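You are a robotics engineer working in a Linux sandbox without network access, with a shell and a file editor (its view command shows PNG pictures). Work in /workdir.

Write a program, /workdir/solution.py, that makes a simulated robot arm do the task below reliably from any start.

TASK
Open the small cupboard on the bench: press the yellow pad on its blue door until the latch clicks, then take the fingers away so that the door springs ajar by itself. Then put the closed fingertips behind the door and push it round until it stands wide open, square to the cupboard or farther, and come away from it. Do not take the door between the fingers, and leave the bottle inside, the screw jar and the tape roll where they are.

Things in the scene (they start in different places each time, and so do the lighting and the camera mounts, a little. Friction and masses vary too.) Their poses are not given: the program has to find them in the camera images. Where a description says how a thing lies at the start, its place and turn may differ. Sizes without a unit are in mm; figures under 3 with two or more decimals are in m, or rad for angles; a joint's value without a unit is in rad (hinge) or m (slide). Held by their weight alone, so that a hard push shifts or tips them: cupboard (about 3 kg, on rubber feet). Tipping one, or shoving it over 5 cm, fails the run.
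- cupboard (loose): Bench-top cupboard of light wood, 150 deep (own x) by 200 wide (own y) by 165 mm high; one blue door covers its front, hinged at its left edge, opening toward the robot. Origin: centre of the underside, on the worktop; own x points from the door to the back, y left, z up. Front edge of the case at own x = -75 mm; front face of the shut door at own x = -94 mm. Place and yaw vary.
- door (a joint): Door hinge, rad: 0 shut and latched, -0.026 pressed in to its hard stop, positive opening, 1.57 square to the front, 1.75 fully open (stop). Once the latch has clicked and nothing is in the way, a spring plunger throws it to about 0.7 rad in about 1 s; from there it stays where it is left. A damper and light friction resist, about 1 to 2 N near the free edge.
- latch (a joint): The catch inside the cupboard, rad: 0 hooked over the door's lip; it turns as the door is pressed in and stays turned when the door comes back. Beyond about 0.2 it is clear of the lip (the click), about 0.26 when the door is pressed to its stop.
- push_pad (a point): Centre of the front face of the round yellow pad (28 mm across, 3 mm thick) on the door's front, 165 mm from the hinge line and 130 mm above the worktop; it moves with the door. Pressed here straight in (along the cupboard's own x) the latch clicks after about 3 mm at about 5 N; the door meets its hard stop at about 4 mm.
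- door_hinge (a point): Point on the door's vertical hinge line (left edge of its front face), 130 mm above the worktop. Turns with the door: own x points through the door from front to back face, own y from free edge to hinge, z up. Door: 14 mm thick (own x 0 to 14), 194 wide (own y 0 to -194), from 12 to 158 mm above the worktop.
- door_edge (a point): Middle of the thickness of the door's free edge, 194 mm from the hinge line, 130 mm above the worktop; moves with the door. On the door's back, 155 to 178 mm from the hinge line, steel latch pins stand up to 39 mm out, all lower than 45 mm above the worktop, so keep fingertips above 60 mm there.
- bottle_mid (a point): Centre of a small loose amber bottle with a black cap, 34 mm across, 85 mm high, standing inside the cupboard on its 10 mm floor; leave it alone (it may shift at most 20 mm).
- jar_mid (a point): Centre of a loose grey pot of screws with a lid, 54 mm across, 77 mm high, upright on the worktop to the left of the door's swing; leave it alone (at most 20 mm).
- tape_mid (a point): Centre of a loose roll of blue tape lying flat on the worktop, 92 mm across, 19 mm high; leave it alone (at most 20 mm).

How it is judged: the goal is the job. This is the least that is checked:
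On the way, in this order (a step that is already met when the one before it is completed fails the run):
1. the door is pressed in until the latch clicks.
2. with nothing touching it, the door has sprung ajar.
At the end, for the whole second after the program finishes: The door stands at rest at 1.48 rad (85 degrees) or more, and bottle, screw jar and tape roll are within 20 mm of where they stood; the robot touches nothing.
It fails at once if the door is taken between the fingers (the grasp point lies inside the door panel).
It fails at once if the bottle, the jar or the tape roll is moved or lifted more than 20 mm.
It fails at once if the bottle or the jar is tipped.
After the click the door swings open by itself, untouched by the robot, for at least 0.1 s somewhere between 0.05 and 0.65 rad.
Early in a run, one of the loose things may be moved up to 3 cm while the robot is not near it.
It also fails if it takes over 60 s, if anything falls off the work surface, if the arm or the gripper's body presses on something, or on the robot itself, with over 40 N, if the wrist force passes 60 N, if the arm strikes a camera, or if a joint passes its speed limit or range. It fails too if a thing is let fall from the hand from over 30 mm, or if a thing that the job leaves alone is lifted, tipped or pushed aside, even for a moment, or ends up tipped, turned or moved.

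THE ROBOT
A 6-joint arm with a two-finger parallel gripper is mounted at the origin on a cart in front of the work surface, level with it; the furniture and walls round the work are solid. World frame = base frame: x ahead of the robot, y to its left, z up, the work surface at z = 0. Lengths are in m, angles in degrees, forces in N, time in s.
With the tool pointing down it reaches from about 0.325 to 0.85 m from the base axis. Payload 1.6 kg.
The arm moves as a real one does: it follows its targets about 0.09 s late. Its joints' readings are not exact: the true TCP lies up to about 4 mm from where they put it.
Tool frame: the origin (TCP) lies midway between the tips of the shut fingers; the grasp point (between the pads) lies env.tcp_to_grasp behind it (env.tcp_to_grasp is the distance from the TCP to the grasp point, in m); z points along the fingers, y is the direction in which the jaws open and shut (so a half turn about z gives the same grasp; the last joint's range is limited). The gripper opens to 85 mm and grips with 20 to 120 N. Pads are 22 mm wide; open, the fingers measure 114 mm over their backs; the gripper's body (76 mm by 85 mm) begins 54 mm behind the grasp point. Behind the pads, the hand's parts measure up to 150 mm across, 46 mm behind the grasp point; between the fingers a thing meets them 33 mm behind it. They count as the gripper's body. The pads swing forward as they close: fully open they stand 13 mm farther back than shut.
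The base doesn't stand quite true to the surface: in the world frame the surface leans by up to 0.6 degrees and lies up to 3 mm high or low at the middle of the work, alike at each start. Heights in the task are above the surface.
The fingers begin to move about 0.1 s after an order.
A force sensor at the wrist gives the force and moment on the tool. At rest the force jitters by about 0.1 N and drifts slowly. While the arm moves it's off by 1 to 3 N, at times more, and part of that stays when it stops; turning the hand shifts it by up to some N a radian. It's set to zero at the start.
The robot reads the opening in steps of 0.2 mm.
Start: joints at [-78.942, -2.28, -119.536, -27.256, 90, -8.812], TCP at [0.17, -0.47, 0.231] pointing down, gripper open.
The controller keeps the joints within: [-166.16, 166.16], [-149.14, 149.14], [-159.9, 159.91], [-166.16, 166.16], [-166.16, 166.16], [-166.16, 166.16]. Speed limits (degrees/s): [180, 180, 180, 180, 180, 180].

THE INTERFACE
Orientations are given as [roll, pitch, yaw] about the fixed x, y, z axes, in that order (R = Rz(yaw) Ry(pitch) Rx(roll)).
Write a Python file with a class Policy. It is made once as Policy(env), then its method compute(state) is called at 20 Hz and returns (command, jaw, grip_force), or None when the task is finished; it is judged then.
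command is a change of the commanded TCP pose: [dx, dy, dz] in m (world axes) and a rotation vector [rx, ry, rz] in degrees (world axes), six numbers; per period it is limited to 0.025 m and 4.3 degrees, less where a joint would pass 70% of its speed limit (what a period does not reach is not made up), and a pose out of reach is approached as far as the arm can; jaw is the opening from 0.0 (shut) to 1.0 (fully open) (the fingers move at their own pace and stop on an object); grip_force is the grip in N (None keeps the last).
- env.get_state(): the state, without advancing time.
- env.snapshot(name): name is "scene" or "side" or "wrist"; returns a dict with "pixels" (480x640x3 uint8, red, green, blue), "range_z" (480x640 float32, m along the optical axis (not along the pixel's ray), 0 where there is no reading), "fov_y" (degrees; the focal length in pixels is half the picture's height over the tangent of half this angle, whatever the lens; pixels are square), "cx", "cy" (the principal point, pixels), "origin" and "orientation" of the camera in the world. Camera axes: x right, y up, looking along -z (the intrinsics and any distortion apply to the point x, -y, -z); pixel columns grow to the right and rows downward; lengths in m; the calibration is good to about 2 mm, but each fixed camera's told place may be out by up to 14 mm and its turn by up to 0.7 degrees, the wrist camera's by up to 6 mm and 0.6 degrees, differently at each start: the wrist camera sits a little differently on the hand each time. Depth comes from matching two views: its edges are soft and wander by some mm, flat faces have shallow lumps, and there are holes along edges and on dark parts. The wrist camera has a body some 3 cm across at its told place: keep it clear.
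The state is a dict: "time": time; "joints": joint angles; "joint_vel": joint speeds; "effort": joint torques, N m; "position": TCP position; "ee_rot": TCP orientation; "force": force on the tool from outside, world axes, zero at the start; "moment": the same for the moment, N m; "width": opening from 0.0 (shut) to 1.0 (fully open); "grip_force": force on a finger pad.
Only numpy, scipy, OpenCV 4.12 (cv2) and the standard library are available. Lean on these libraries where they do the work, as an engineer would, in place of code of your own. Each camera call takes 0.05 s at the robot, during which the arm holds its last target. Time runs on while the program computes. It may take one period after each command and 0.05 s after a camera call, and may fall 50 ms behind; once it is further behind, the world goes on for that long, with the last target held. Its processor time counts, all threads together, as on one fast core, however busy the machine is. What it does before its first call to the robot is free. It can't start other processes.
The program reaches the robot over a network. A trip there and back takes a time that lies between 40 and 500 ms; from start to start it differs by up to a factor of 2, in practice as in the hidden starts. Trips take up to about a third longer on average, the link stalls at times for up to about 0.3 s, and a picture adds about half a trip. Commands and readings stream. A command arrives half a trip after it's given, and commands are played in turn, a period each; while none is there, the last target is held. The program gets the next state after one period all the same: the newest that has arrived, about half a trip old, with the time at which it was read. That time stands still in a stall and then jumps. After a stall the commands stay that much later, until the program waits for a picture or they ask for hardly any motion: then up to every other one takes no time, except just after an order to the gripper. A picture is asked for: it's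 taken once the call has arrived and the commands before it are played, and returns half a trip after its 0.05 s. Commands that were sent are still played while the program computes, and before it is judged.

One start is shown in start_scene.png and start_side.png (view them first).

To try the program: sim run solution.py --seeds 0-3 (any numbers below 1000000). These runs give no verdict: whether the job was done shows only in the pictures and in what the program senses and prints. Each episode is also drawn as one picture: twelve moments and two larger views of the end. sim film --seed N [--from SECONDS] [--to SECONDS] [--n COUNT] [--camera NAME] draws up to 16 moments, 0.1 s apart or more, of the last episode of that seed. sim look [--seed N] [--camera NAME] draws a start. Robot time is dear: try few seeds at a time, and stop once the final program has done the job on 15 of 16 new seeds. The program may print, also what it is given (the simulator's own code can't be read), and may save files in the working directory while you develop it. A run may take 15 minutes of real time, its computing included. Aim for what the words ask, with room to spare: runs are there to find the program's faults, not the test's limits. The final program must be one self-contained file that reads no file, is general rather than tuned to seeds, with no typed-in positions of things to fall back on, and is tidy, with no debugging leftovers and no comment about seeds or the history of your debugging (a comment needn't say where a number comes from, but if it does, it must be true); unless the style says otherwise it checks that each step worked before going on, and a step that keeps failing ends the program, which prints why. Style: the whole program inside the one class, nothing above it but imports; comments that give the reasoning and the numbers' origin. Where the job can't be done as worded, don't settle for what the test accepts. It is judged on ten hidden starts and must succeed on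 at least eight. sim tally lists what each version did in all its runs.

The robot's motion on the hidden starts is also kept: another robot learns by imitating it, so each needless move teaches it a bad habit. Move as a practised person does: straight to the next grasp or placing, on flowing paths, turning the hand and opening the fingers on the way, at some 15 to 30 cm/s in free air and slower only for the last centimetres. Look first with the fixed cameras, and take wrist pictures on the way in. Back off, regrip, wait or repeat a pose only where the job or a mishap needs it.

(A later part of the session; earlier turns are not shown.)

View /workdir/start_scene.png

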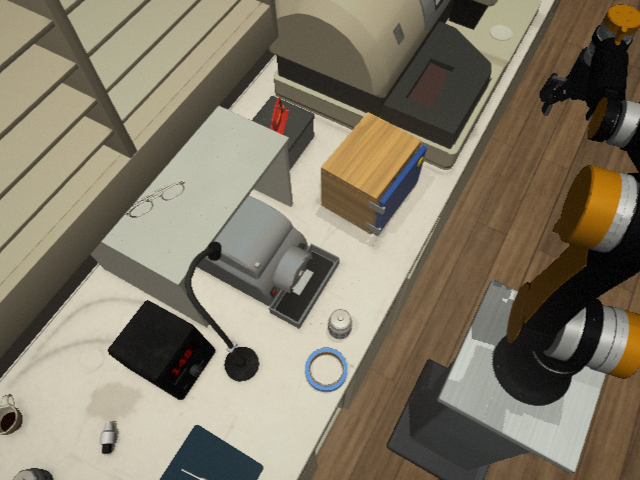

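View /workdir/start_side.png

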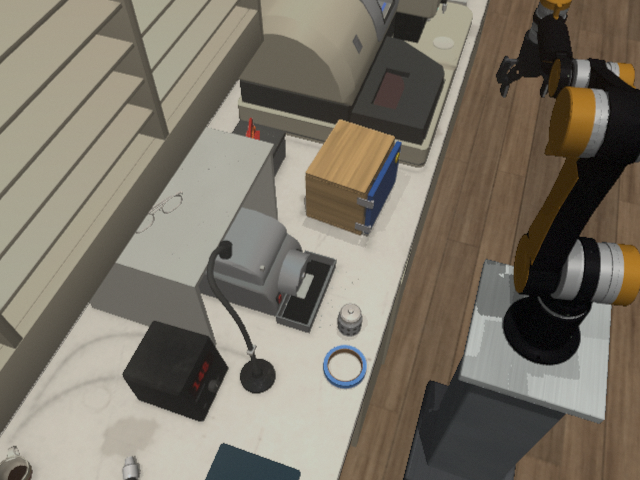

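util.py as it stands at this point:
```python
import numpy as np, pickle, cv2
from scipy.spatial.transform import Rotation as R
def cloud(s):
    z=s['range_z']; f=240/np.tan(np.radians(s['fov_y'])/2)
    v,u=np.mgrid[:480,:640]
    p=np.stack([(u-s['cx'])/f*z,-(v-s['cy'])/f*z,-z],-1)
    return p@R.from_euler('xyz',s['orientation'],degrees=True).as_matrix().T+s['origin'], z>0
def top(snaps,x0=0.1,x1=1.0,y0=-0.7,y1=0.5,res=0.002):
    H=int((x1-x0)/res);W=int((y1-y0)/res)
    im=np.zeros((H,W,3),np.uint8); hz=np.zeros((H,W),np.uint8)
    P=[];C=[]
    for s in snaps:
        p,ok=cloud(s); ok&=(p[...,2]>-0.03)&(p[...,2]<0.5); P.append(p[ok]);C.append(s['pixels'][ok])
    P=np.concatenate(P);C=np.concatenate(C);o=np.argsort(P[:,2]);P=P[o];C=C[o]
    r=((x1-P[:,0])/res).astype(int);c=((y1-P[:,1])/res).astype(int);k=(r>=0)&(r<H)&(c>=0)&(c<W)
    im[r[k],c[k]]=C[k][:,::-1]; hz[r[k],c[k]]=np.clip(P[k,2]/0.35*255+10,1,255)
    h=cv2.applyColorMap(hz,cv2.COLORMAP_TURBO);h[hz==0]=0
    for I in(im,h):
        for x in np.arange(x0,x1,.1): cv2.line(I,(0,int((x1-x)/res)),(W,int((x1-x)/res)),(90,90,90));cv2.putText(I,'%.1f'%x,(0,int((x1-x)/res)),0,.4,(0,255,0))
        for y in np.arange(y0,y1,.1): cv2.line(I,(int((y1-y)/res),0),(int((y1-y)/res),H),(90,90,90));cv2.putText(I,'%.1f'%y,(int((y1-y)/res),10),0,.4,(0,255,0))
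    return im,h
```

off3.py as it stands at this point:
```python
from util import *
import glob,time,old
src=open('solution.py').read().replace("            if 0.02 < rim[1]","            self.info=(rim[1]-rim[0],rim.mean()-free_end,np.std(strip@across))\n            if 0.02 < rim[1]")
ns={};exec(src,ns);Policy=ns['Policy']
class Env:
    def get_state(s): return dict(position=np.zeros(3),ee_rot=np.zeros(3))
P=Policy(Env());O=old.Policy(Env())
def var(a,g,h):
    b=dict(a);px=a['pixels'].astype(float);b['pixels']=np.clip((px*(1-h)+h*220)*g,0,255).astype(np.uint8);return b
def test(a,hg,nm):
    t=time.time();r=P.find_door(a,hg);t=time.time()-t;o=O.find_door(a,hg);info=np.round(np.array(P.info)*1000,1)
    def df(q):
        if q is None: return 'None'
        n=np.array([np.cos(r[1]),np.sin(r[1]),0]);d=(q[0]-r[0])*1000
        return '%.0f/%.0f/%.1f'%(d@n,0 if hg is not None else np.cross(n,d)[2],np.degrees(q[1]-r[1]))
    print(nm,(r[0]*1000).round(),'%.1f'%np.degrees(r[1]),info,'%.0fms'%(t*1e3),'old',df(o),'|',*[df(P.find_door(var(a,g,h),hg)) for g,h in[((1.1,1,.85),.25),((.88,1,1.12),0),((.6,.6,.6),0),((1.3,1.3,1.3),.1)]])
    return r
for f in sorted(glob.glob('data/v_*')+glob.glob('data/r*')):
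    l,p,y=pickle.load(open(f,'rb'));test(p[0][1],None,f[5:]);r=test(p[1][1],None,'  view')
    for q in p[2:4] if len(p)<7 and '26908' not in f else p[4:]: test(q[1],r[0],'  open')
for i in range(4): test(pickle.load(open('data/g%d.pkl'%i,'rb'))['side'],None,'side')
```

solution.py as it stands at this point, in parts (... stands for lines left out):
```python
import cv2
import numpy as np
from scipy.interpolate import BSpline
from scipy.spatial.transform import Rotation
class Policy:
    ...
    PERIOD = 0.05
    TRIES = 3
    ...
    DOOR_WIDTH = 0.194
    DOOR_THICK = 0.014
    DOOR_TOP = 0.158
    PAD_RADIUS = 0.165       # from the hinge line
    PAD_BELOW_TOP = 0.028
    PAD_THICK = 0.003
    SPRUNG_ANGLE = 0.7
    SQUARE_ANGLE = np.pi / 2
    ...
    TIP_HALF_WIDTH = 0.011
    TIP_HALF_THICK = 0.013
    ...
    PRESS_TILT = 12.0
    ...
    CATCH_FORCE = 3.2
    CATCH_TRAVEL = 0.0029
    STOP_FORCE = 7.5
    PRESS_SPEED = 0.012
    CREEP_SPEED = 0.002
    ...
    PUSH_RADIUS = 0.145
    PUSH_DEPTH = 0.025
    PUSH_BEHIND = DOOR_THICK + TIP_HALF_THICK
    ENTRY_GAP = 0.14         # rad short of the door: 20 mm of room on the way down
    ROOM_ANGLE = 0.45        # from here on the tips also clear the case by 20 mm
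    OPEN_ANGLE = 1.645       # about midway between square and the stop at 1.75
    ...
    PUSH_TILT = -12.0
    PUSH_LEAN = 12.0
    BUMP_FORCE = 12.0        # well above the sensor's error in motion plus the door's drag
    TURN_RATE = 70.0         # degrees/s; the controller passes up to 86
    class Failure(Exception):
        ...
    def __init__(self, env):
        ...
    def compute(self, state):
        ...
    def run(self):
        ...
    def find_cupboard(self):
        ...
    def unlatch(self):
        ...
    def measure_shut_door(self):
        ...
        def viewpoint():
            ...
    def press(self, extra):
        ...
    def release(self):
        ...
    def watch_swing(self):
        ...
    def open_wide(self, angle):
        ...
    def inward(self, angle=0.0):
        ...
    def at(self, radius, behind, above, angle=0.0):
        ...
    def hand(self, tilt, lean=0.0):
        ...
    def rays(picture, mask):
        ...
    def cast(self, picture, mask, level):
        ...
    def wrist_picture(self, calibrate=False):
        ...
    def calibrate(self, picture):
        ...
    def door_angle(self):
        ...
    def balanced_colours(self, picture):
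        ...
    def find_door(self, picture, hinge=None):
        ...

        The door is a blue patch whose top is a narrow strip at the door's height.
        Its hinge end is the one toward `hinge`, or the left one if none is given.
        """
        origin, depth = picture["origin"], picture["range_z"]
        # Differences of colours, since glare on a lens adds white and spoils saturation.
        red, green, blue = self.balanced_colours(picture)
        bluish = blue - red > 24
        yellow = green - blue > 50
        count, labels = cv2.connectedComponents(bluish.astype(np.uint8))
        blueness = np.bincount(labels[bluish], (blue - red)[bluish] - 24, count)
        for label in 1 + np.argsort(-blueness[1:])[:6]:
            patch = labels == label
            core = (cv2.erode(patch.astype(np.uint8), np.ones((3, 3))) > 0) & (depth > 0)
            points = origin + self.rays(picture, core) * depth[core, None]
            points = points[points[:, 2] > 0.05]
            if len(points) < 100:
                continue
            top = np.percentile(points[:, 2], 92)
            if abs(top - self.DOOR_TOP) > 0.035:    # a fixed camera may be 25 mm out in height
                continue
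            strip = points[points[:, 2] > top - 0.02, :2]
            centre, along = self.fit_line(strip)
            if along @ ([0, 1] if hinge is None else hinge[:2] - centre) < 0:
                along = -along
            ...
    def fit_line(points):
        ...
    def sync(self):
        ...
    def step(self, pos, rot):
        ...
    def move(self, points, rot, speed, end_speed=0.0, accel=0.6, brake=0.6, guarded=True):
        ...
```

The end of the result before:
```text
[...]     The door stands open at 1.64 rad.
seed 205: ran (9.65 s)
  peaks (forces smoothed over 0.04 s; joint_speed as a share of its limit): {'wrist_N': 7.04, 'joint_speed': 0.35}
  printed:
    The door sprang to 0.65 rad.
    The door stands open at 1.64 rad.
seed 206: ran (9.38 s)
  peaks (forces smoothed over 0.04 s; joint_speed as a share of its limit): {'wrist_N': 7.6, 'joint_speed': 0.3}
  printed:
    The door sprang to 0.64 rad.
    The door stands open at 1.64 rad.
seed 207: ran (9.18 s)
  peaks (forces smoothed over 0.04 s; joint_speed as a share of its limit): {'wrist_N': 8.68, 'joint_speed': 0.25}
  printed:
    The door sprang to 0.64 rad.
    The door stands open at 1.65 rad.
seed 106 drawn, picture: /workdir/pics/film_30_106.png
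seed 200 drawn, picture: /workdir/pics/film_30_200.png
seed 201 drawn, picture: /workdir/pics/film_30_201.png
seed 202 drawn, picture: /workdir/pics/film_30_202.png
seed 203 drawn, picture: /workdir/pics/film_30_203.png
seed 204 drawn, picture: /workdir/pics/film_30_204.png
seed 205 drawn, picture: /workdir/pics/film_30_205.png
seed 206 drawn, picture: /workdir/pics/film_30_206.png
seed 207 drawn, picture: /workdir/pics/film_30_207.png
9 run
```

```bash
cd /workdir; sim run solution.py --seeds 208-215 | grep -v drawn; python3 - <<'E'
import cv2,glob,numpy as np
T=[]
for s in range(200,216):
    im=cv2.imread(sorted(glob.glob('pics/film_*_%d.png'%s))[-1])
    a=im[40:215,100:240];b=im[490:665,1000:1140]
    t=cv2.resize(np.hstack([a,b]),None,fx=1.7,fy=1.7,interpolation=cv2.INTER_CUBIC);cv2.putText(t,str(s),(3,18),0,.6,(0,0,255),2);T.append(t)
cv2.imwrite('u.png',np.vstack([np.hstack(T[i:i+4]) for i in range(0,16,4)]))
E
sim film --seed 205 --from 4.0 --to 7.8 --n 16 --camera side
```

View /workdir/u.png

```text
seed 208: ran (9.06 s)
  peaks (forces smoothed over 0.04 s; joint_speed as a share of its limit): {'wrist_N': 6.72, 'joint_speed': 0.26}
  printed:
    The door sprang to 0.64 rad.
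    The door stands open at 1.65 rad.
seed 209: ran (9.57 s)
  peaks (forces smoothed over 0.04 s; joint_speed as a share of its limit): {'wrist_N': 7.21, 'joint_speed': 0.37}
  printed:
    The door sprang to 0.65 rad.
    The door stands open at 1.64 rad.
seed 210: ran (9.61 s)
  peaks (forces smoothed over 0.04 s; joint_speed as a share of its limit): {'wrist_N': 8.35, 'joint_speed': 0.29}
  printed:
    The door sprang to 0.63 rad.
    The door stands open at 1.64 rad.
seed 211: ran (9.52 s)
  peaks (forces smoothed over 0.04 s; joint_speed as a share of its limit): {'wrist_N': 8.37, 'joint_speed': 0.27}
  printed:
    The door sprang to 0.63 rad.
    The door stands open at 1.66 rad.
seed 212: ran (9.4 s)
  peaks (forces smoothed over 0.04 s; joint_speed as a share of its limit): {'wrist_N': 10.27, 'joint_speed': 0.29}
  printed:
    The door sprang to 0.64 rad.
    The door stands open at 1.65 rad.
seed 213: ran (8.9 s)
  peaks (forces smoothed over 0.04 s; joint_speed as a share of its limit): {'wrist_N': 7.79, 'joint_speed': 0.31}
  printed:
    The door sprang to 0.65 rad.
    The door stands open at 1.65 rad.
seed 214: ran (9.82 s)
  peaks (forces smoothed over 0.04 s; joint_speed as a share of its limit): {'wrist_N': 7.29, 'joint_speed': 0.28}
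  printed:
    The door sprang to 0.64 rad.
    The door stands open at 1.92 rad.
seed 215: ran (9.17 s)
  peaks (forces smoothed over 0.04 s; joint_speed as a share of its limit): {'wrist_N': 6.71, 'joint_speed': 0.25}
  printed:
    The door sprang to 0.64 rad.
    The door stands open at 1.63 rad.
8 run
picture: /workdir/pics/part_1_205.png
```

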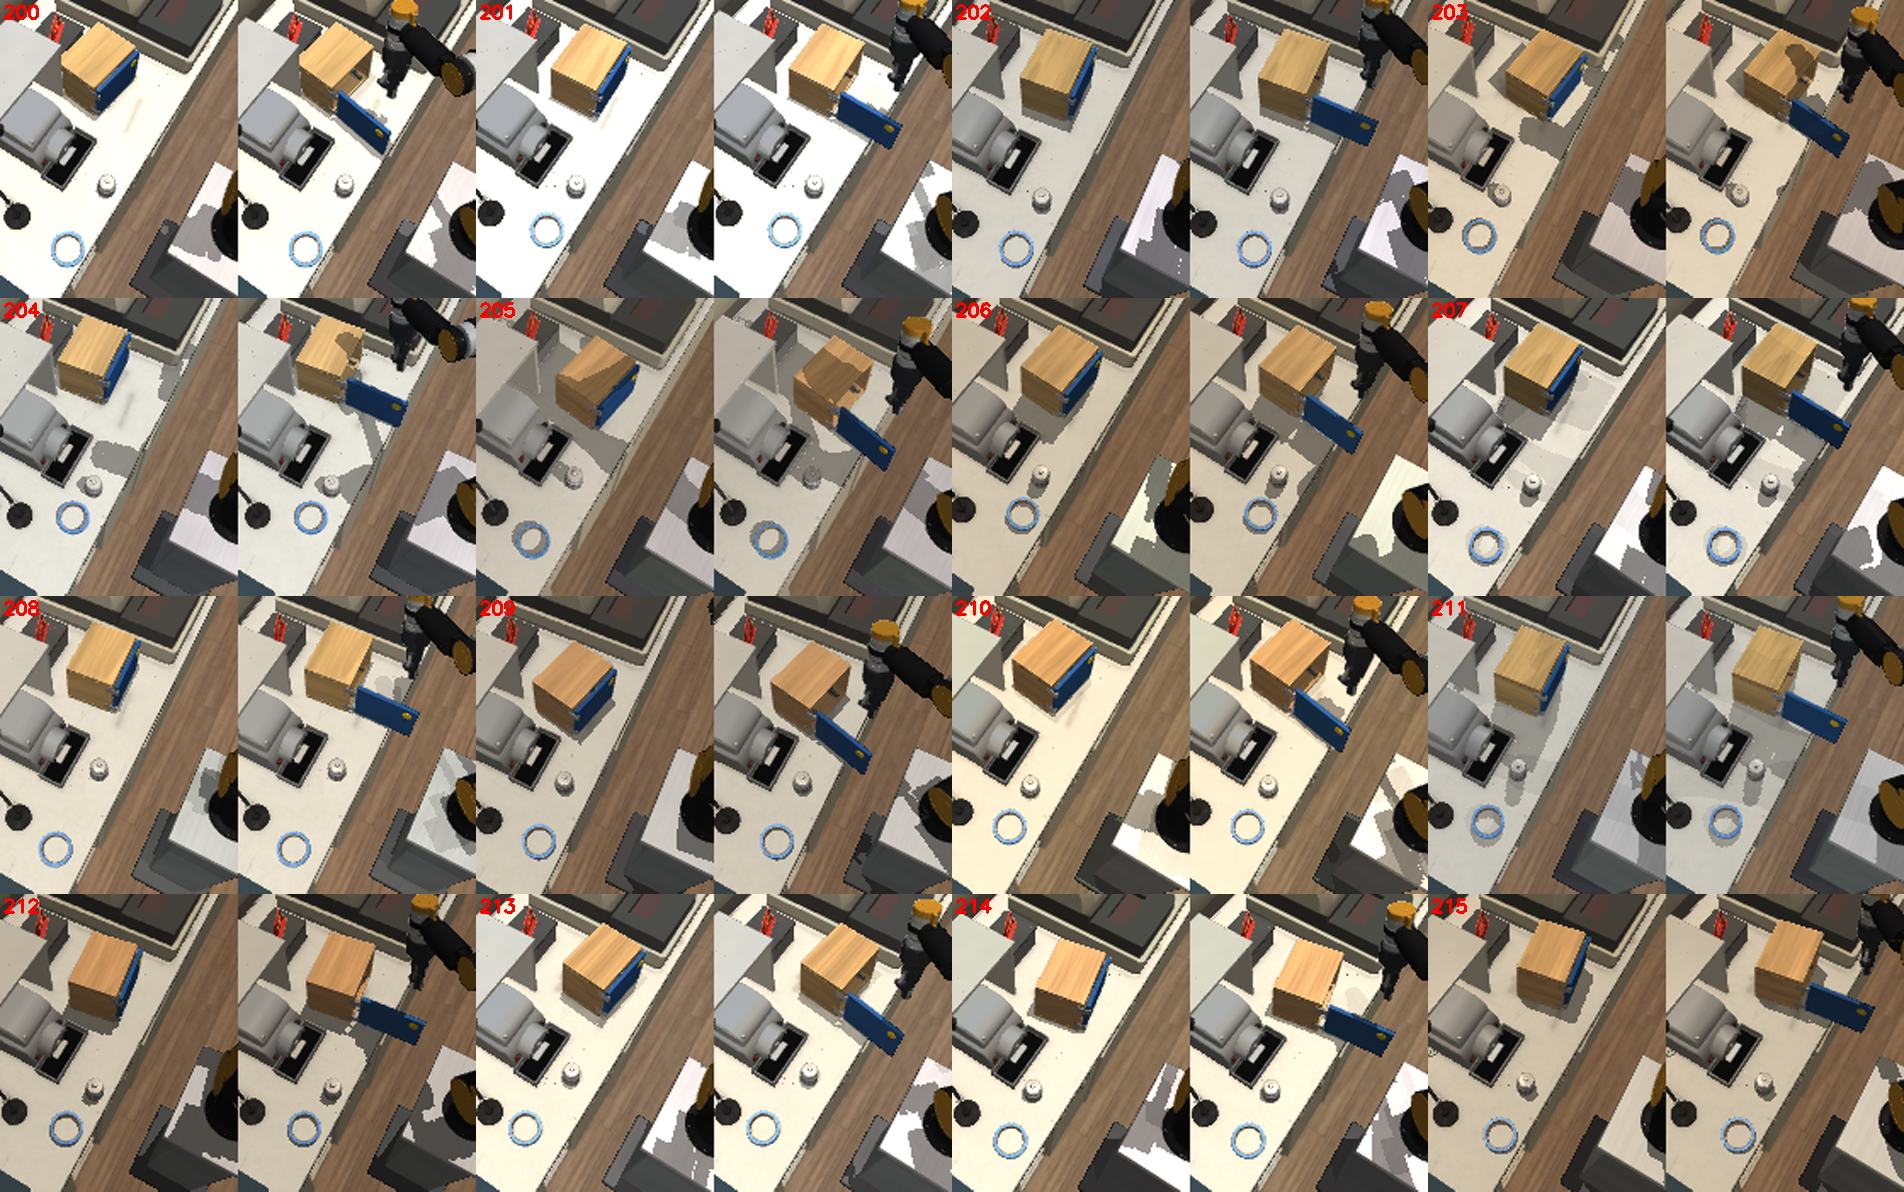

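```bash
cd /workdir; cat solution.py tail.py > dev.py; sim run dev.py --seeds 214; python3 - <<'E'
from util import *
import glob,os
from solution import Policy
f=max(glob.glob('data/v_*'),key=os.path.getmtime)
l,p,y=pickle.load(open(f,'rb'));rows=[]
class Env:
    def get_state(s): return dict(position=np.zeros(3),ee_rot=np.zeros(3))
P=Policy(Env())
for _,a,_ in p[2:]:
    r,g,b=P.balanced_colours(a);m=((b-r>24)*255).astype(np.uint8)
    C,ok=cloud(a);z=cv2.applyColorMap(np.clip(C[...,2]/0.25*255,0,255).astype(np.uint8),cv2.COLORMAP_TURBO);z[~ok]=0
    rows.append(np.hstack([a['pixels'][...,::-1],cv2.cvtColor(m,cv2.COLOR_GRAY2BGR),z]))
cv2.imwrite('u.png',np.vstack(rows))
E
```

View /workdir/u.png

View /workdir/pics/part_1_205.png

```text
seed 214: ran (9.82 s)
  peaks (forces smoothed over 0.04 s; joint_speed as a share of its limit): {'wrist_N': 7.29, 'joint_speed': 0.28}
  printed:
    The door sprang to 0.64 rad.
    The door stands open at 1.92 rad.
    /workdir/data/v_24798.pkl j2min -21 j3min -143 | catch at 2.5, past 2.8, Fmax 7.2 | push dF 2.8
    [412 -109 146 10.2] [410 -100 156 9.3] (off 1.5) (off 22.7)
seed 214 drawn, picture: /workdir/pics/film_39_214.png
1 run
```

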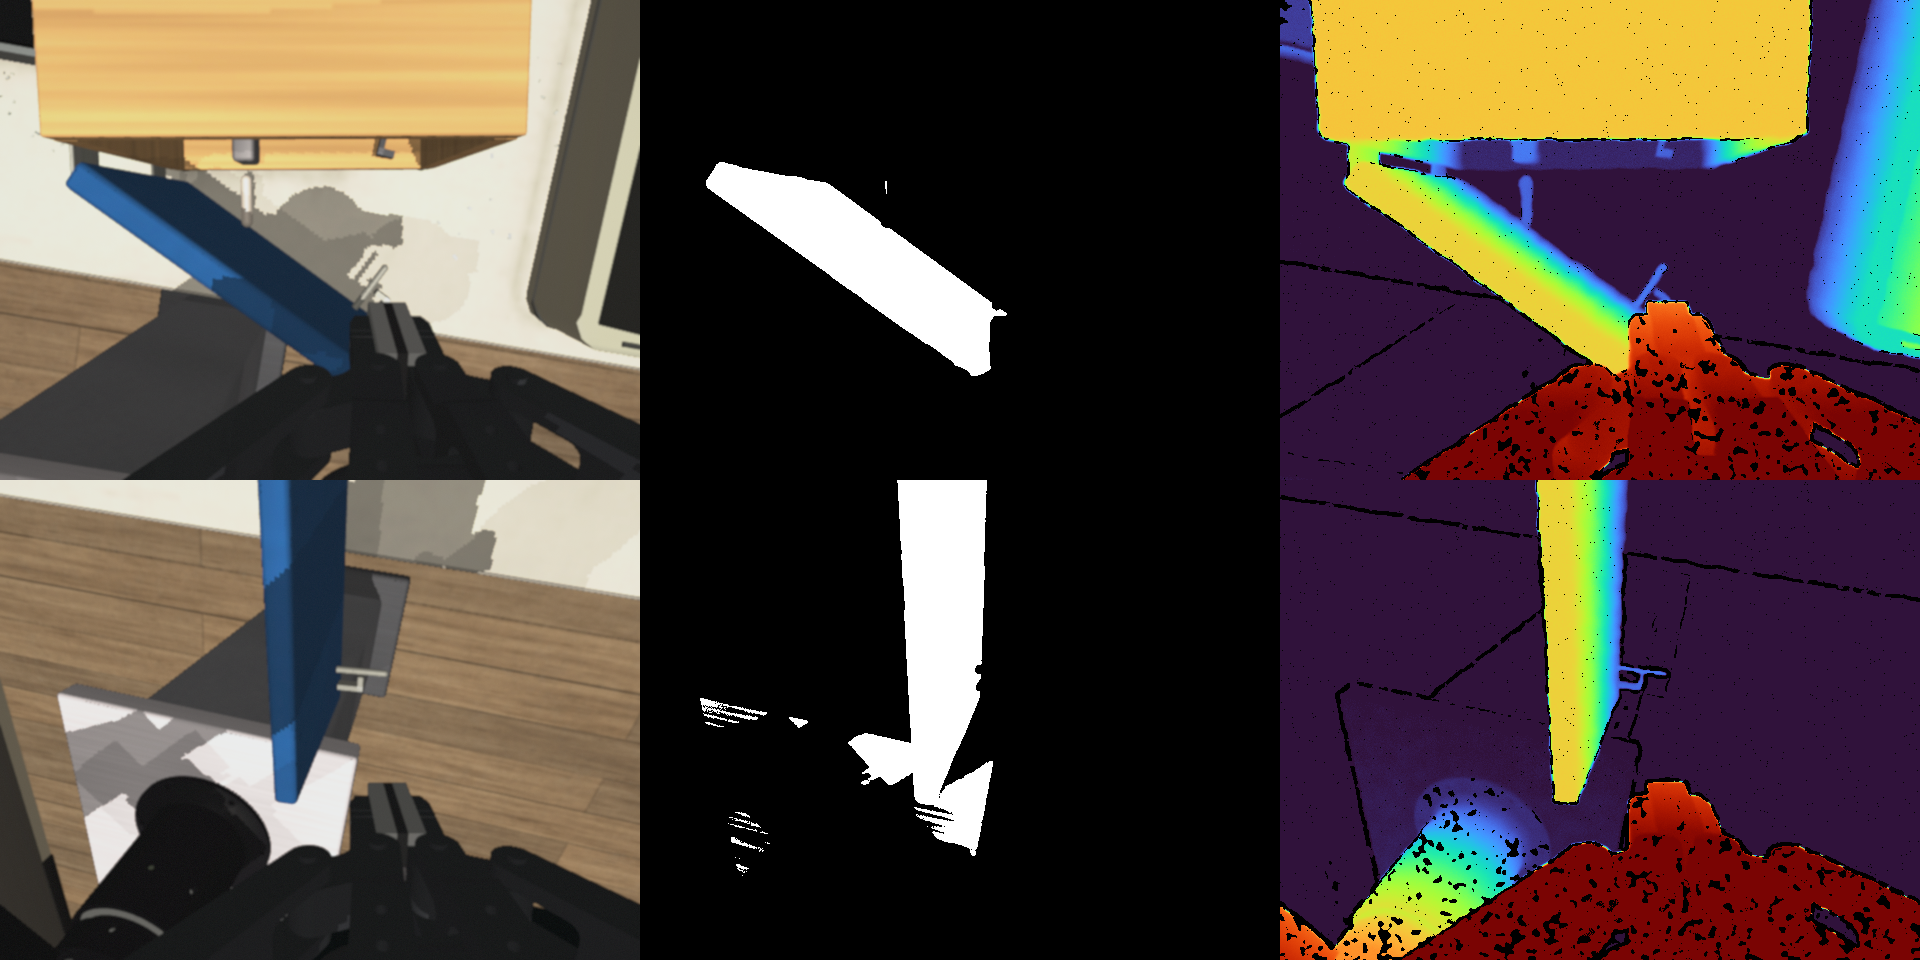

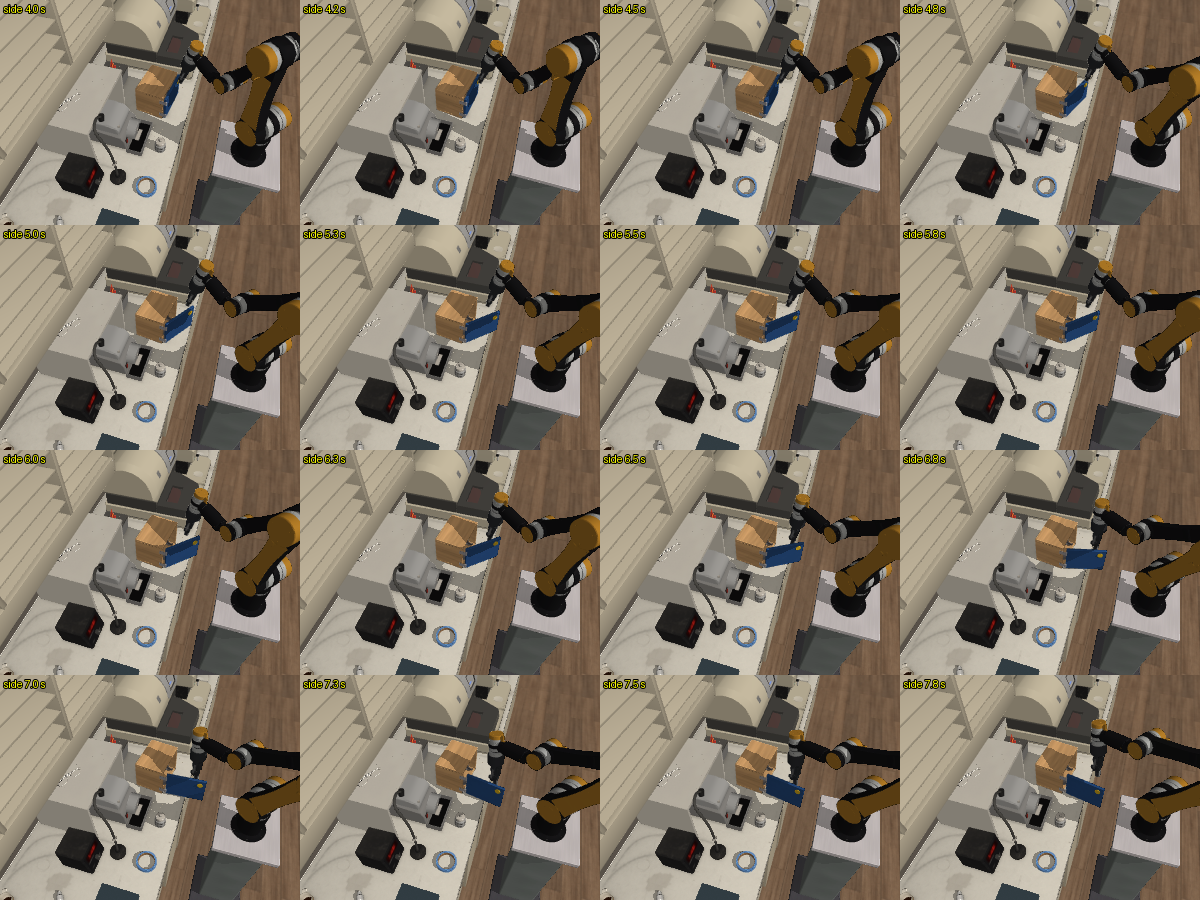

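```bash
cd /workdir; cp solution.py old.py; python3 - <<'E'
s=open('solution.py').read()
s=s.replace('''        bluish = blue - red > 24
''','''        bluish = blue - red > 24
        # The tape and the cart's pale top are bluish too, but lie low.
        ranged = bluish & (depth > 0)
        bluish[ranged] = origin[2] + self.rays(picture, ranged)[:, 2] * depth[ranged] > 0.05
''')
s=s.replace('''            points = origin + self.rays(picture, core) * depth[core, None]
            points = points[points[:, 2] > 0.05]
            if len(points) < 100:
                continue
''','''            if core.sum() < 100:
                continue
            points = origin + self.rays(picture, core) * depth[core, None]
''')
open('solution.py','w').write(s)
E
python3 off3.py | cut -c1-150
```

```text
r5_26888.pkl [480. -71. 148.] 11.2 [  0.  356.8   3.9] 15ms old 0/-0/0.0 | -0/0/0.0 0/0/0.0 -0/0/0.0 0/0/-0.1
  view [467. -72. 157.] 10.9 [24.3 27.6  4.1] 15ms old 0/-0/0.0 | -0/-1/-0.0 0/0/0.0 -0/-0/0.0 -0/0/-0.0
  open [487. -37. 158.] -27.1 [0.  5.1 4.1] 13ms old -0/0/0.0 | 0/0/0.0 -0/0/0.0 -0/0/-0.0 0/0/0.0
  open [470. -75. 160.] -85.9 [   0.  -269.3    4.1] 16ms old -0/0/0.0 | 0/0/0.0 0/0/0.0 -0/0/0.0 0/0/0.0
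r6_24206.pkl [430. -79. 144.] -10.4 [  0.  194.1   4. ] 15ms old 0/-0/-0.1 | 0/0/-0.2 -0/-0/0.0 0/0/-0.1 0/0/-0.2
  view [430. -96. 155.] -11.1 [25.9 27.9  4.1] 17ms old 0/-0/-0.0 | -0/0/-0.0 0/-0/-0.0 -0/-0/-0.0 -0/-0/-0.0
  open [461. -73. 155.] -50.0 [   0.  -112.5    4.2] 17ms old -0/0/-0.0 | 0/0/-0.0 -0/0/0.0 -0/0/0.0 0/0/-0.0
  open [429. -99. 158.] -107.4 [   0.  -245.     4.1] 14ms old -0/0/0.0 | 0/0/-0.0 0/0/-0.0 0/0/-0.0 0/0/-0.0
v_24798.pkl [ 412. -109.  146.] 10.2 [  0.  373.7   3.4] 11ms old 0/-0/-0.0 | -1/0/0.2 0/0/0.0 0/0/0.0 -0/0/-0.0
  view [ 410. -100.  156.] 9.3 [25.2 28.   3.9] 12ms old 0/-0/-0.0 | -1/0/0.2 0/-0/-0.0 -0/0/0.0 -1/-0/0.2
  open [432. -61. 157.] -27.2 [ 0.  50.6  4.1] 13ms old -0/0/0.0 | -0/0/0.1 -0/0/0.1 0/0/-0.0 0/0/0.0
  open [ 410. -103.  157.] -84.7 [   0.  -204.6    4.2] 12ms old 21/0/-15.9 | -0/0/0.1 -0/0/-0.0 0/0/-0.0 0/0/0.1
v_24929.pkl [459. -89. 158.] -12.8 [  0.  179.4   4.5] 9ms old 0/-0/0.0 | -0/0/0.0 0/0/0.0 0/0/0.0 -0/0/0.0
  view [472. -88. 159.] -12.6 [25.5 27.8  4.1] 12ms old 0/-0/0.0 | -0/0/0.0 0/-0/-0.0 0/-0/-0.0 -0/0/0.0
  open [505. -62. 159.] -49.3 [   0.  -148.7    4.2] 16ms old -0/0/0.0 | 0/0/0.0 -0/0/0.0 -0/0/0.0 0/0/0.0
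  open [473. -92. 160.] -107.2 [   0.  -284.7    4.1] 12ms old -0/0/0.0 | 0/0/0.0 0/0/-0.0 0/0/-0.0 0/0/-0.0
v_25426.pkl [ 503. -149.  158.] 2.1 [  0.  361.4   3.8] 10ms old 0/-0/-0.0 | -0/2/-0.0 -0/0/-0.0 0/0/0.0 -0/2/-0.0
  view [ 499. -150.  160.] 1.5 [25.4 27.9  3.9] 13ms old 0/-0/0.0 | -0/0/0.0 0/-0/0.0 -0/0/0.0 -0/0/0.0
  open [ 525. -117.  160.] -35.2 [  0.  -13.1   4.1] 14ms old -0/0/0.0 | 0/0/0.0 0/0/-0.0 -0/0/0.0 0/0/-0.0
  open [ 502. -154.  160.] -92.9 [   0.  -315.     4.1] 11ms old 0/0/-0.0 | 0/0/-0.0 0/0/-0.0 -0/0/0.0 0/0/-0.0
v_25999.pkl [ 431. -163.  154.] 10.1 [  0.  430.2   3.2] 10ms old 0/-0/-0.0 | -0/2/-0.1 0/0/-0.1 0/0/-0.1 0/0/-0.1
  view [ 425. -152.  155.] 8.7 [25.7 28.   3.9] 14ms old 0/-0/0.0 | -0/0/0.0 -0/0/0.0 0/-0/-0.0 0/-0/-0.0
  open [ 448. -110.  155.] -27.1 [ 0.  88.8  4. ] 18ms old -0/0/0.0 | 0/0/0.0 0/0/0.0 -0/0/0.0 0/0/-0.1
  open [ 425. -155.  155.] -85.5 [   0.  -217.4    4.2] 15ms old -0/0/0.0 | 0/0/0.0 0/0/-0.0 -0/0/0.0 0/0/0.0
v_26003.pkl [544. -99. 161.] -10.2 [  0.  195.2   3.5] 11ms old 0/0/0.0 | -0/0/0.0 0/-0/0.0 -0/0/0.0 0/-0/0.0
  view [552. -99. 152.] -10.8 [24.9 28.   4. ] 13ms old 0/-0/-0.0 | -0/-0/-0.0 -0/0/0.0 -0/0/0.0 -0/-0/0.0
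  open [588. -68. 152.] -47.0 [   0.  -189.8    4.1] 16ms old -0/0/-0.0 | 0/0/-0.0 -0/0/0.0 0/0/-0.0 -0/0/0.0
  open [ 551. -101.  153.] -104.8 [   0.  -364.3    4.2] 12ms old -0/0/-0.0 | 0/0/-0.0 0/0/-0.0 0/0/-0.0 0/0/-0.1
v_26871.pkl [ 420. -110.  166.] -0.5 [  0.  299.9   3.5] 11ms old -0/-0/0.1 | -0/-0/0.0 0/-0/-0.0 -0/0/0.0 -0/-0/0.1
  view [ 419. -107.  160.] -1.7 [24.7 27.4  3.7] 13ms old 0/0/0.0 | -0/0/-0.0 0/0/-0.0 -0/0/-0.0 -0/-0/-0.0
  open [466. -50. 160.] -38.3 [  0.  -55.    4.1] 13ms old -0/0/-0.0 | 0/0/-0.0 0/0/0.0 -0/0/0.0 0/0/0.0
  open [466. -53. 160.] -39.7 [  0.  -62.9   4.1] 13ms old -0/0/-0.0 | -0/0/0.1 -0/0/0.1 -0/0/0.1 -0/0/0.2
v_26908.pkl [ 450. -119.  165.] -2.5 [  0.  292.9   2.9] 11ms old 0/0/0.0 | 0/1/-0.1 0/-0/-0.1 0/0/0.0 0/-0/-0.1
  view [ 439. -125.  162.] -3.4 [25.  27.7  3.7] 13ms old 0/-0/-0.0 | -0/-0/-0.1 0/0/-0.0 -0/0/0.0 -0/-0/0.0
  open [ 437. -128.  162.] -3.5 [25.2 27.5  4. ] 13ms old 0/0/0.0 | -0/0/0.0 -0/0/0.0 -0/0/0.0 0/0/0.0
  open [ 464. -100.  162.] -40.6 [  0.  -32.7   4.1] 14ms old 0/0/-0.0 | 0/0/-0.0 -0/0/0.0 0/0/0.0 -0/0/0.0
  open [ 441. -132.  162.] -80.5 [   0.  -219.4    4.1] 13ms old -0/0/-0.0 | 0/0/0.0 0/0/-0.0 0/0/-0.0 0/0/-0.0
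  open [ 441. -132.  162.] -95.7 [   0.  -257.6    4.1] 13ms old -0/0/0.0 | 0/0/0.0 -0/0/0.0 0/0/-0.1 -0/0/0.0
side [453. -81. 145.] -10.5 [  0.  191.8   4.5] 10ms old 0/-0/0.0 | -0/0/-0.1 0/0/0.0 0/0/0.0 0/0/-0.1
side [468. -84. 151.] 11.1 [  0.  366.5   3.1] 9ms old 0/0/0.0 | -0/0/-0.1 0/0/0.0 -0/0/-0.1 -0/0/-0.1
side [ 501. -160.  162.] 1.8 [  0.  370.3   4.1] 10ms old 0/-0/0.0 | 0/-0/0.0 -0/0/0.0 -0/0/0.0 -0/0/0.0
side [467. -90. 135.] -12.6 [  0.  180.1   5. ] 10ms old 0/-0/0.0 | -0/1/-0.0 0/-0/0.0 -0/0/-0.0 -0/1/-0.0
```

```bash
cd /workdir; sim run solution.py --seeds 300-315 | grep -v drawn | tr -d '\n' | sed 's/seed /\nseed /g; s/peaks ([^)]*)://g; s/  */ /g'; echo; python3 - <<'E'
import cv2,glob,numpy as np
T=[]
for s in range(300,316):
    im=cv2.imread(sorted(glob.glob('pics/film_*_%d.png'%s))[-1])
    a=im[40:215,100:240];b=im[490:665,1000:1140]
    t=cv2.resize(np.hstack([a,b]),None,fx=1.7,fy=1.7,interpolation=cv2.INTER_CUBIC);cv2.putText(t,str(s),(3,18),0,.6,(0,0,255),2);T.append(t)
cv2.imwrite('u.png',np.vstack([np.hstack(T[i:i+4]) for i in range(0,16,4)]))
E
sim tally; sim film --seed 300 --from 2.8 --to 8 --n 16 --camera wrist; sed -n 1,20p solution.py; grep -n -i -E "dbg|seed|open\(" solution.py
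```

View /workdir/u.png

```text

seed 300: ran (9.18 s) {'wrist_N': 9.14, 'joint_speed': 0.26} printed: The door sprang to 0.65 rad. The door stands open at 1.64 rad.
seed 301: ran (9.05 s) {'wrist_N': 8.66, 'joint_speed': 0.26} printed: The door sprang to 0.64 rad. The door stands open at 1.65 rad.
seed 302: ran (9.66 s) {'wrist_N': 9.18, 'joint_speed': 0.31} printed: The door sprang to 0.64 rad. The door stands open at 1.64 rad.
seed 303: ran (9.17 s) {'wrist_N': 7.14, 'joint_speed': 0.35} printed: The door sprang to 0.65 rad. The door stands open at 1.65 rad.
seed 304: ran (9.28 s) {'wrist_N': 6.05, 'joint_speed': 0.27} printed: The door sprang to 0.64 rad. The door stands open at 1.64 rad.
seed 305: ran (9.28 s) {'wrist_N': 6.51, 'joint_speed': 0.38} printed: The door sprang to 0.64 rad. The door stands open at 1.64 rad.
seed 306: ran (9.42 s) {'wrist_N': 8.02, 'joint_speed': 0.24} printed: The door sprang to 0.64 rad. The door stands open at 1.63 rad.
seed 307: ran (9.31 s) {'wrist_N': 6.64, 'joint_speed': 0.23} printed: The door sprang to 0.63 rad. The door stands open at 1.62 rad.
seed 308: ran (8.85 s) {'wrist_N': 11.17, 'joint_speed': 0.27} printed: The door sprang to 0.64 rad. The door stands open at 1.65 rad.
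seed 309: ran (9.57 s) {'wrist_N': 7.99, 'joint_speed': 0.27} printed: The door sprang to 0.65 rad. The door stands open at 1.65 rad.
seed 310: ran (9.6 s) {'wrist_N': 8.37, 'joint_speed': 0.25} printed: The door sprang to 0.64 rad. The door stands open at 1.64 rad.
seed 311: ran (8.95 s) {'wrist_N': 8.12, 'joint_speed': 0.28} printed: The door sprang to 0.63 rad. The door stands open at 1.66 rad.
seed 312: ran (9.29 s) {'wrist_N': 8.66, 'joint_speed': 0.31} printed: The door sprang to 0.64 rad. The door stands open at 1.63 rad.
seed 313: ran (9.28 s) {'wrist_N': 10.48, 'joint_speed': 0.25} printed: The door sprang to 0.64 rad. The door stands open at 1.64 rad.
seed 314: ran (9.4 s) {'wrist_N': 8.5, 'joint_speed': 0.26} printed: The door sprang to 0.64 rad. The door stands open at 1.65 rad.
seed 315: ran (9.82 s) {'wrist_N': 7.22, 'joint_speed': 0.28} printed: The door sprang to 0.63 rad. The door stands open at 1.65 rad.16 run
version 1, grab.py: 4 runs, on seeds 0-3; peak wrist force 0 N, highest fall 0 mm, largest shift of a thing to be left alone 0 mm
version 2, ex.py: 1 runs, on seeds 0; peak wrist force 1 N, highest fall 0 mm, largest shift of a thing to be left alone 0 mm
version 3, solution.py: 2 runs, on seeds 1-2; peak wrist force 15 N, highest fall 0 mm, largest shift of a thing to be left alone 0 mm
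version 4, dev.py: 4 runs, on seeds 0,3-5; peak wrist force 11 N, highest fall 0 mm, largest shift of a thing to be left alone 0 mm
version 5, devf.py: 1 runs, on seeds 6; peak wrist force 15 N, highest fall 0 mm, largest shift of a thing to be left alone 0 mm
version 6, solution.py: 8 runs, on seeds 100-107; peak wrist force 13 N, highest fall 0 mm, largest shift of a thing to be left alone 0 mm
version 7, dev.py: 1 runs, on seeds 106; peak wrist force 13 N, highest fall 0 mm, largest shift of a thing to be left alone 0 mm
version 8, solution.py: 17 runs, on seeds 106,200-215; peak wrist force 13 N, highest fall 0 mm, largest shift of a thing to be left alone 0 mm
version 9, dev.py: 1 runs, on seeds 214; peak wrist force 7 N, highest fall 0 mm, largest shift of a thing to be left alone 0 mm
version 10, solution.py as it stands: 16 runs, on seeds 300-315; peak wrist force 11 N, highest fall 0 mm, largest shift of a thing to be left alone 0 mm
picture: /workdir/pics/part_2_300.png
import cv2
import numpy as np
from scipy.interpolate import BSpline
from scipy.spatial.transform import Rotation


class Policy:
    """Opens the push-latch cupboard with shut fingertips.

    The door is found by a fixed camera and measured again by the wrist camera on
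    the way in. The pad is pressed by feel; the hand lifts away over the door as it
    springs out, drops in behind it and follows the hinge's arc. The whole job is a
    generator that yields one command per period. Lengths are in m, forces in N,
    door angles in rad and hand angles in degrees.
    """

    PERIOD = 0.05
    TRIES = 3

    # The door, from the task's description.
```

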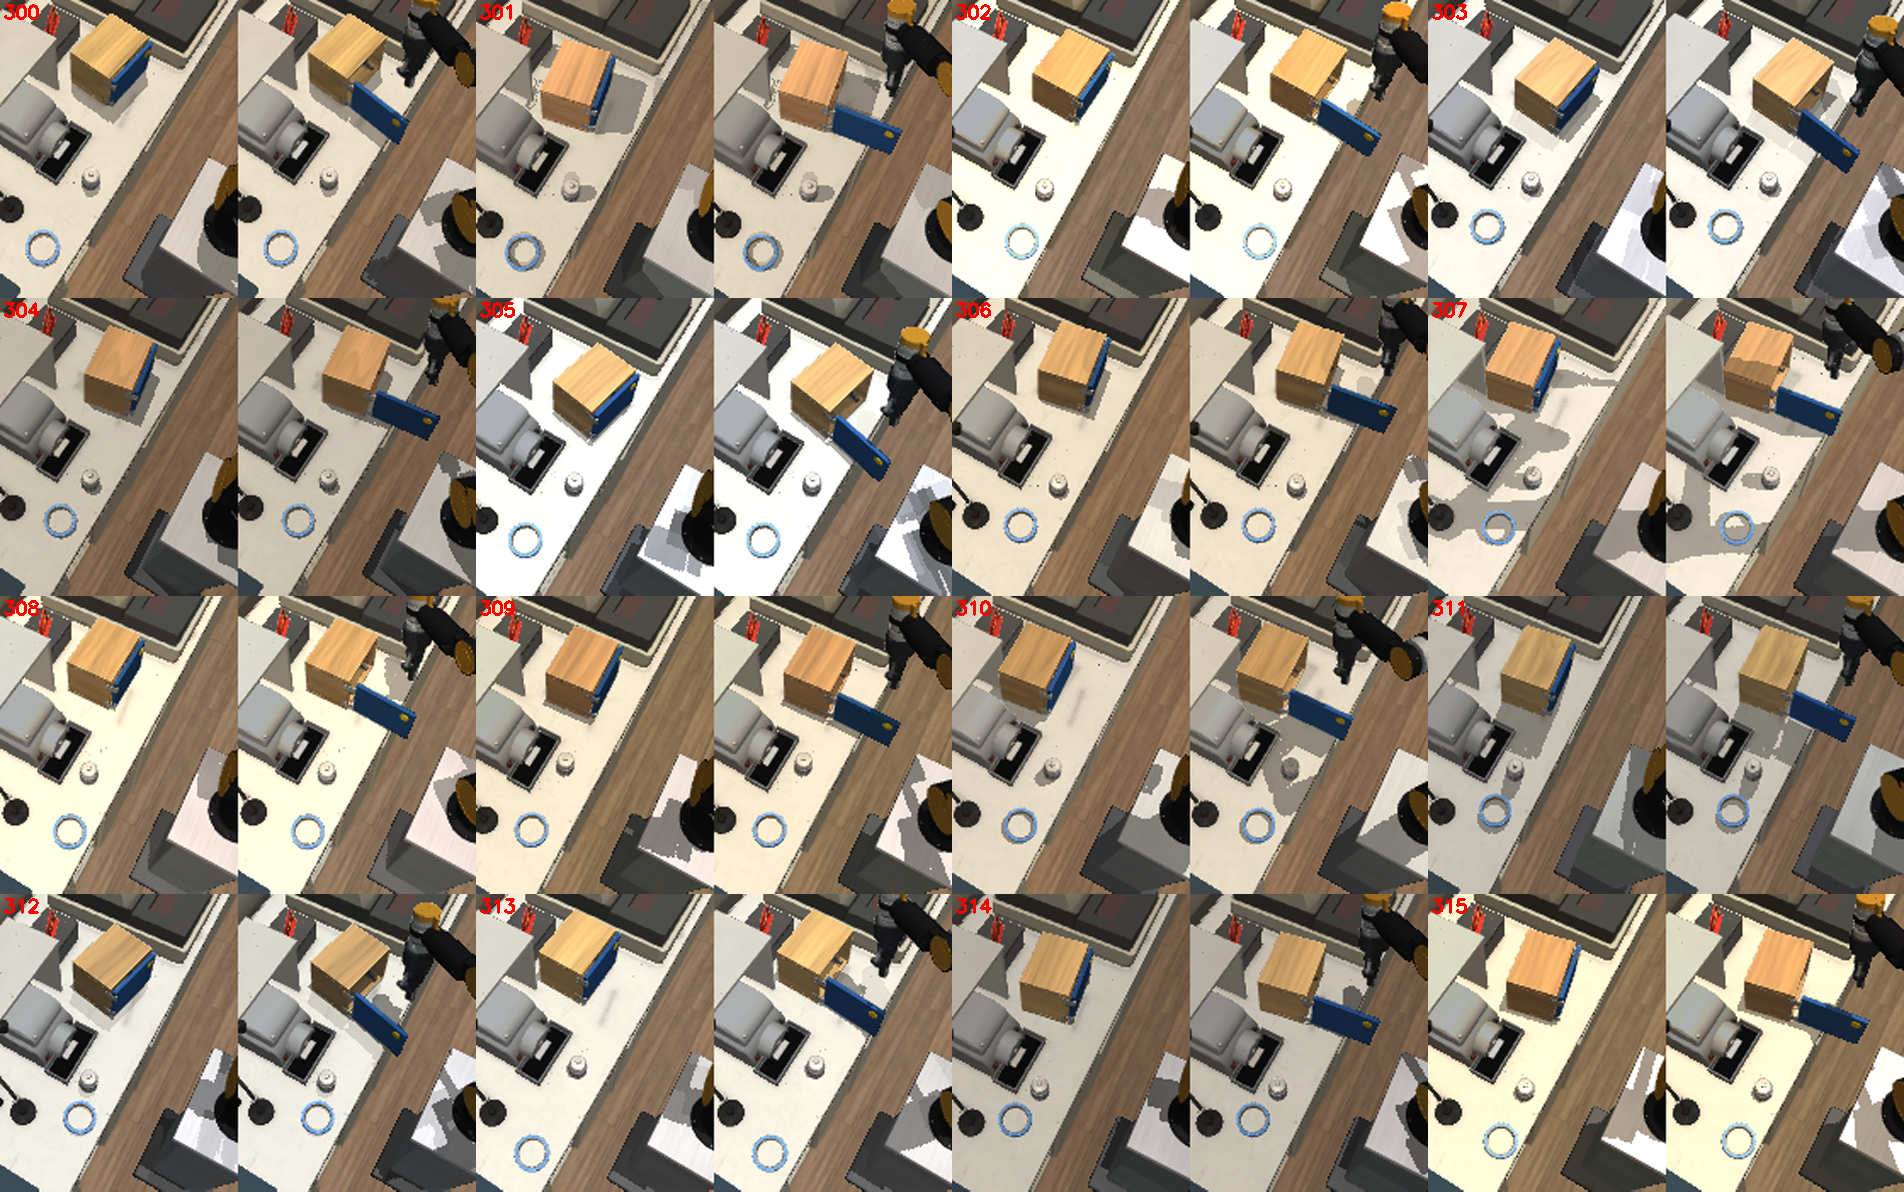

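View /workdir/pics/part_2_300.png

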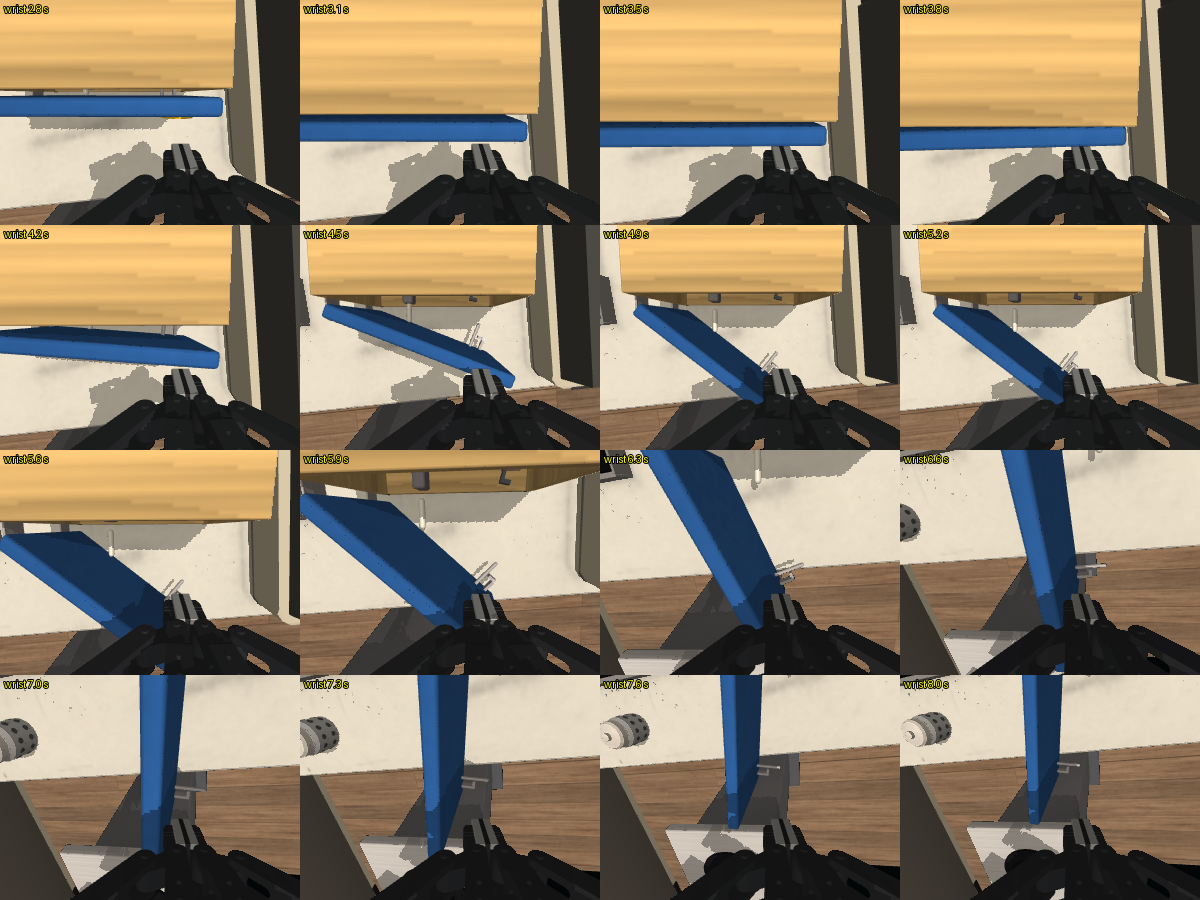

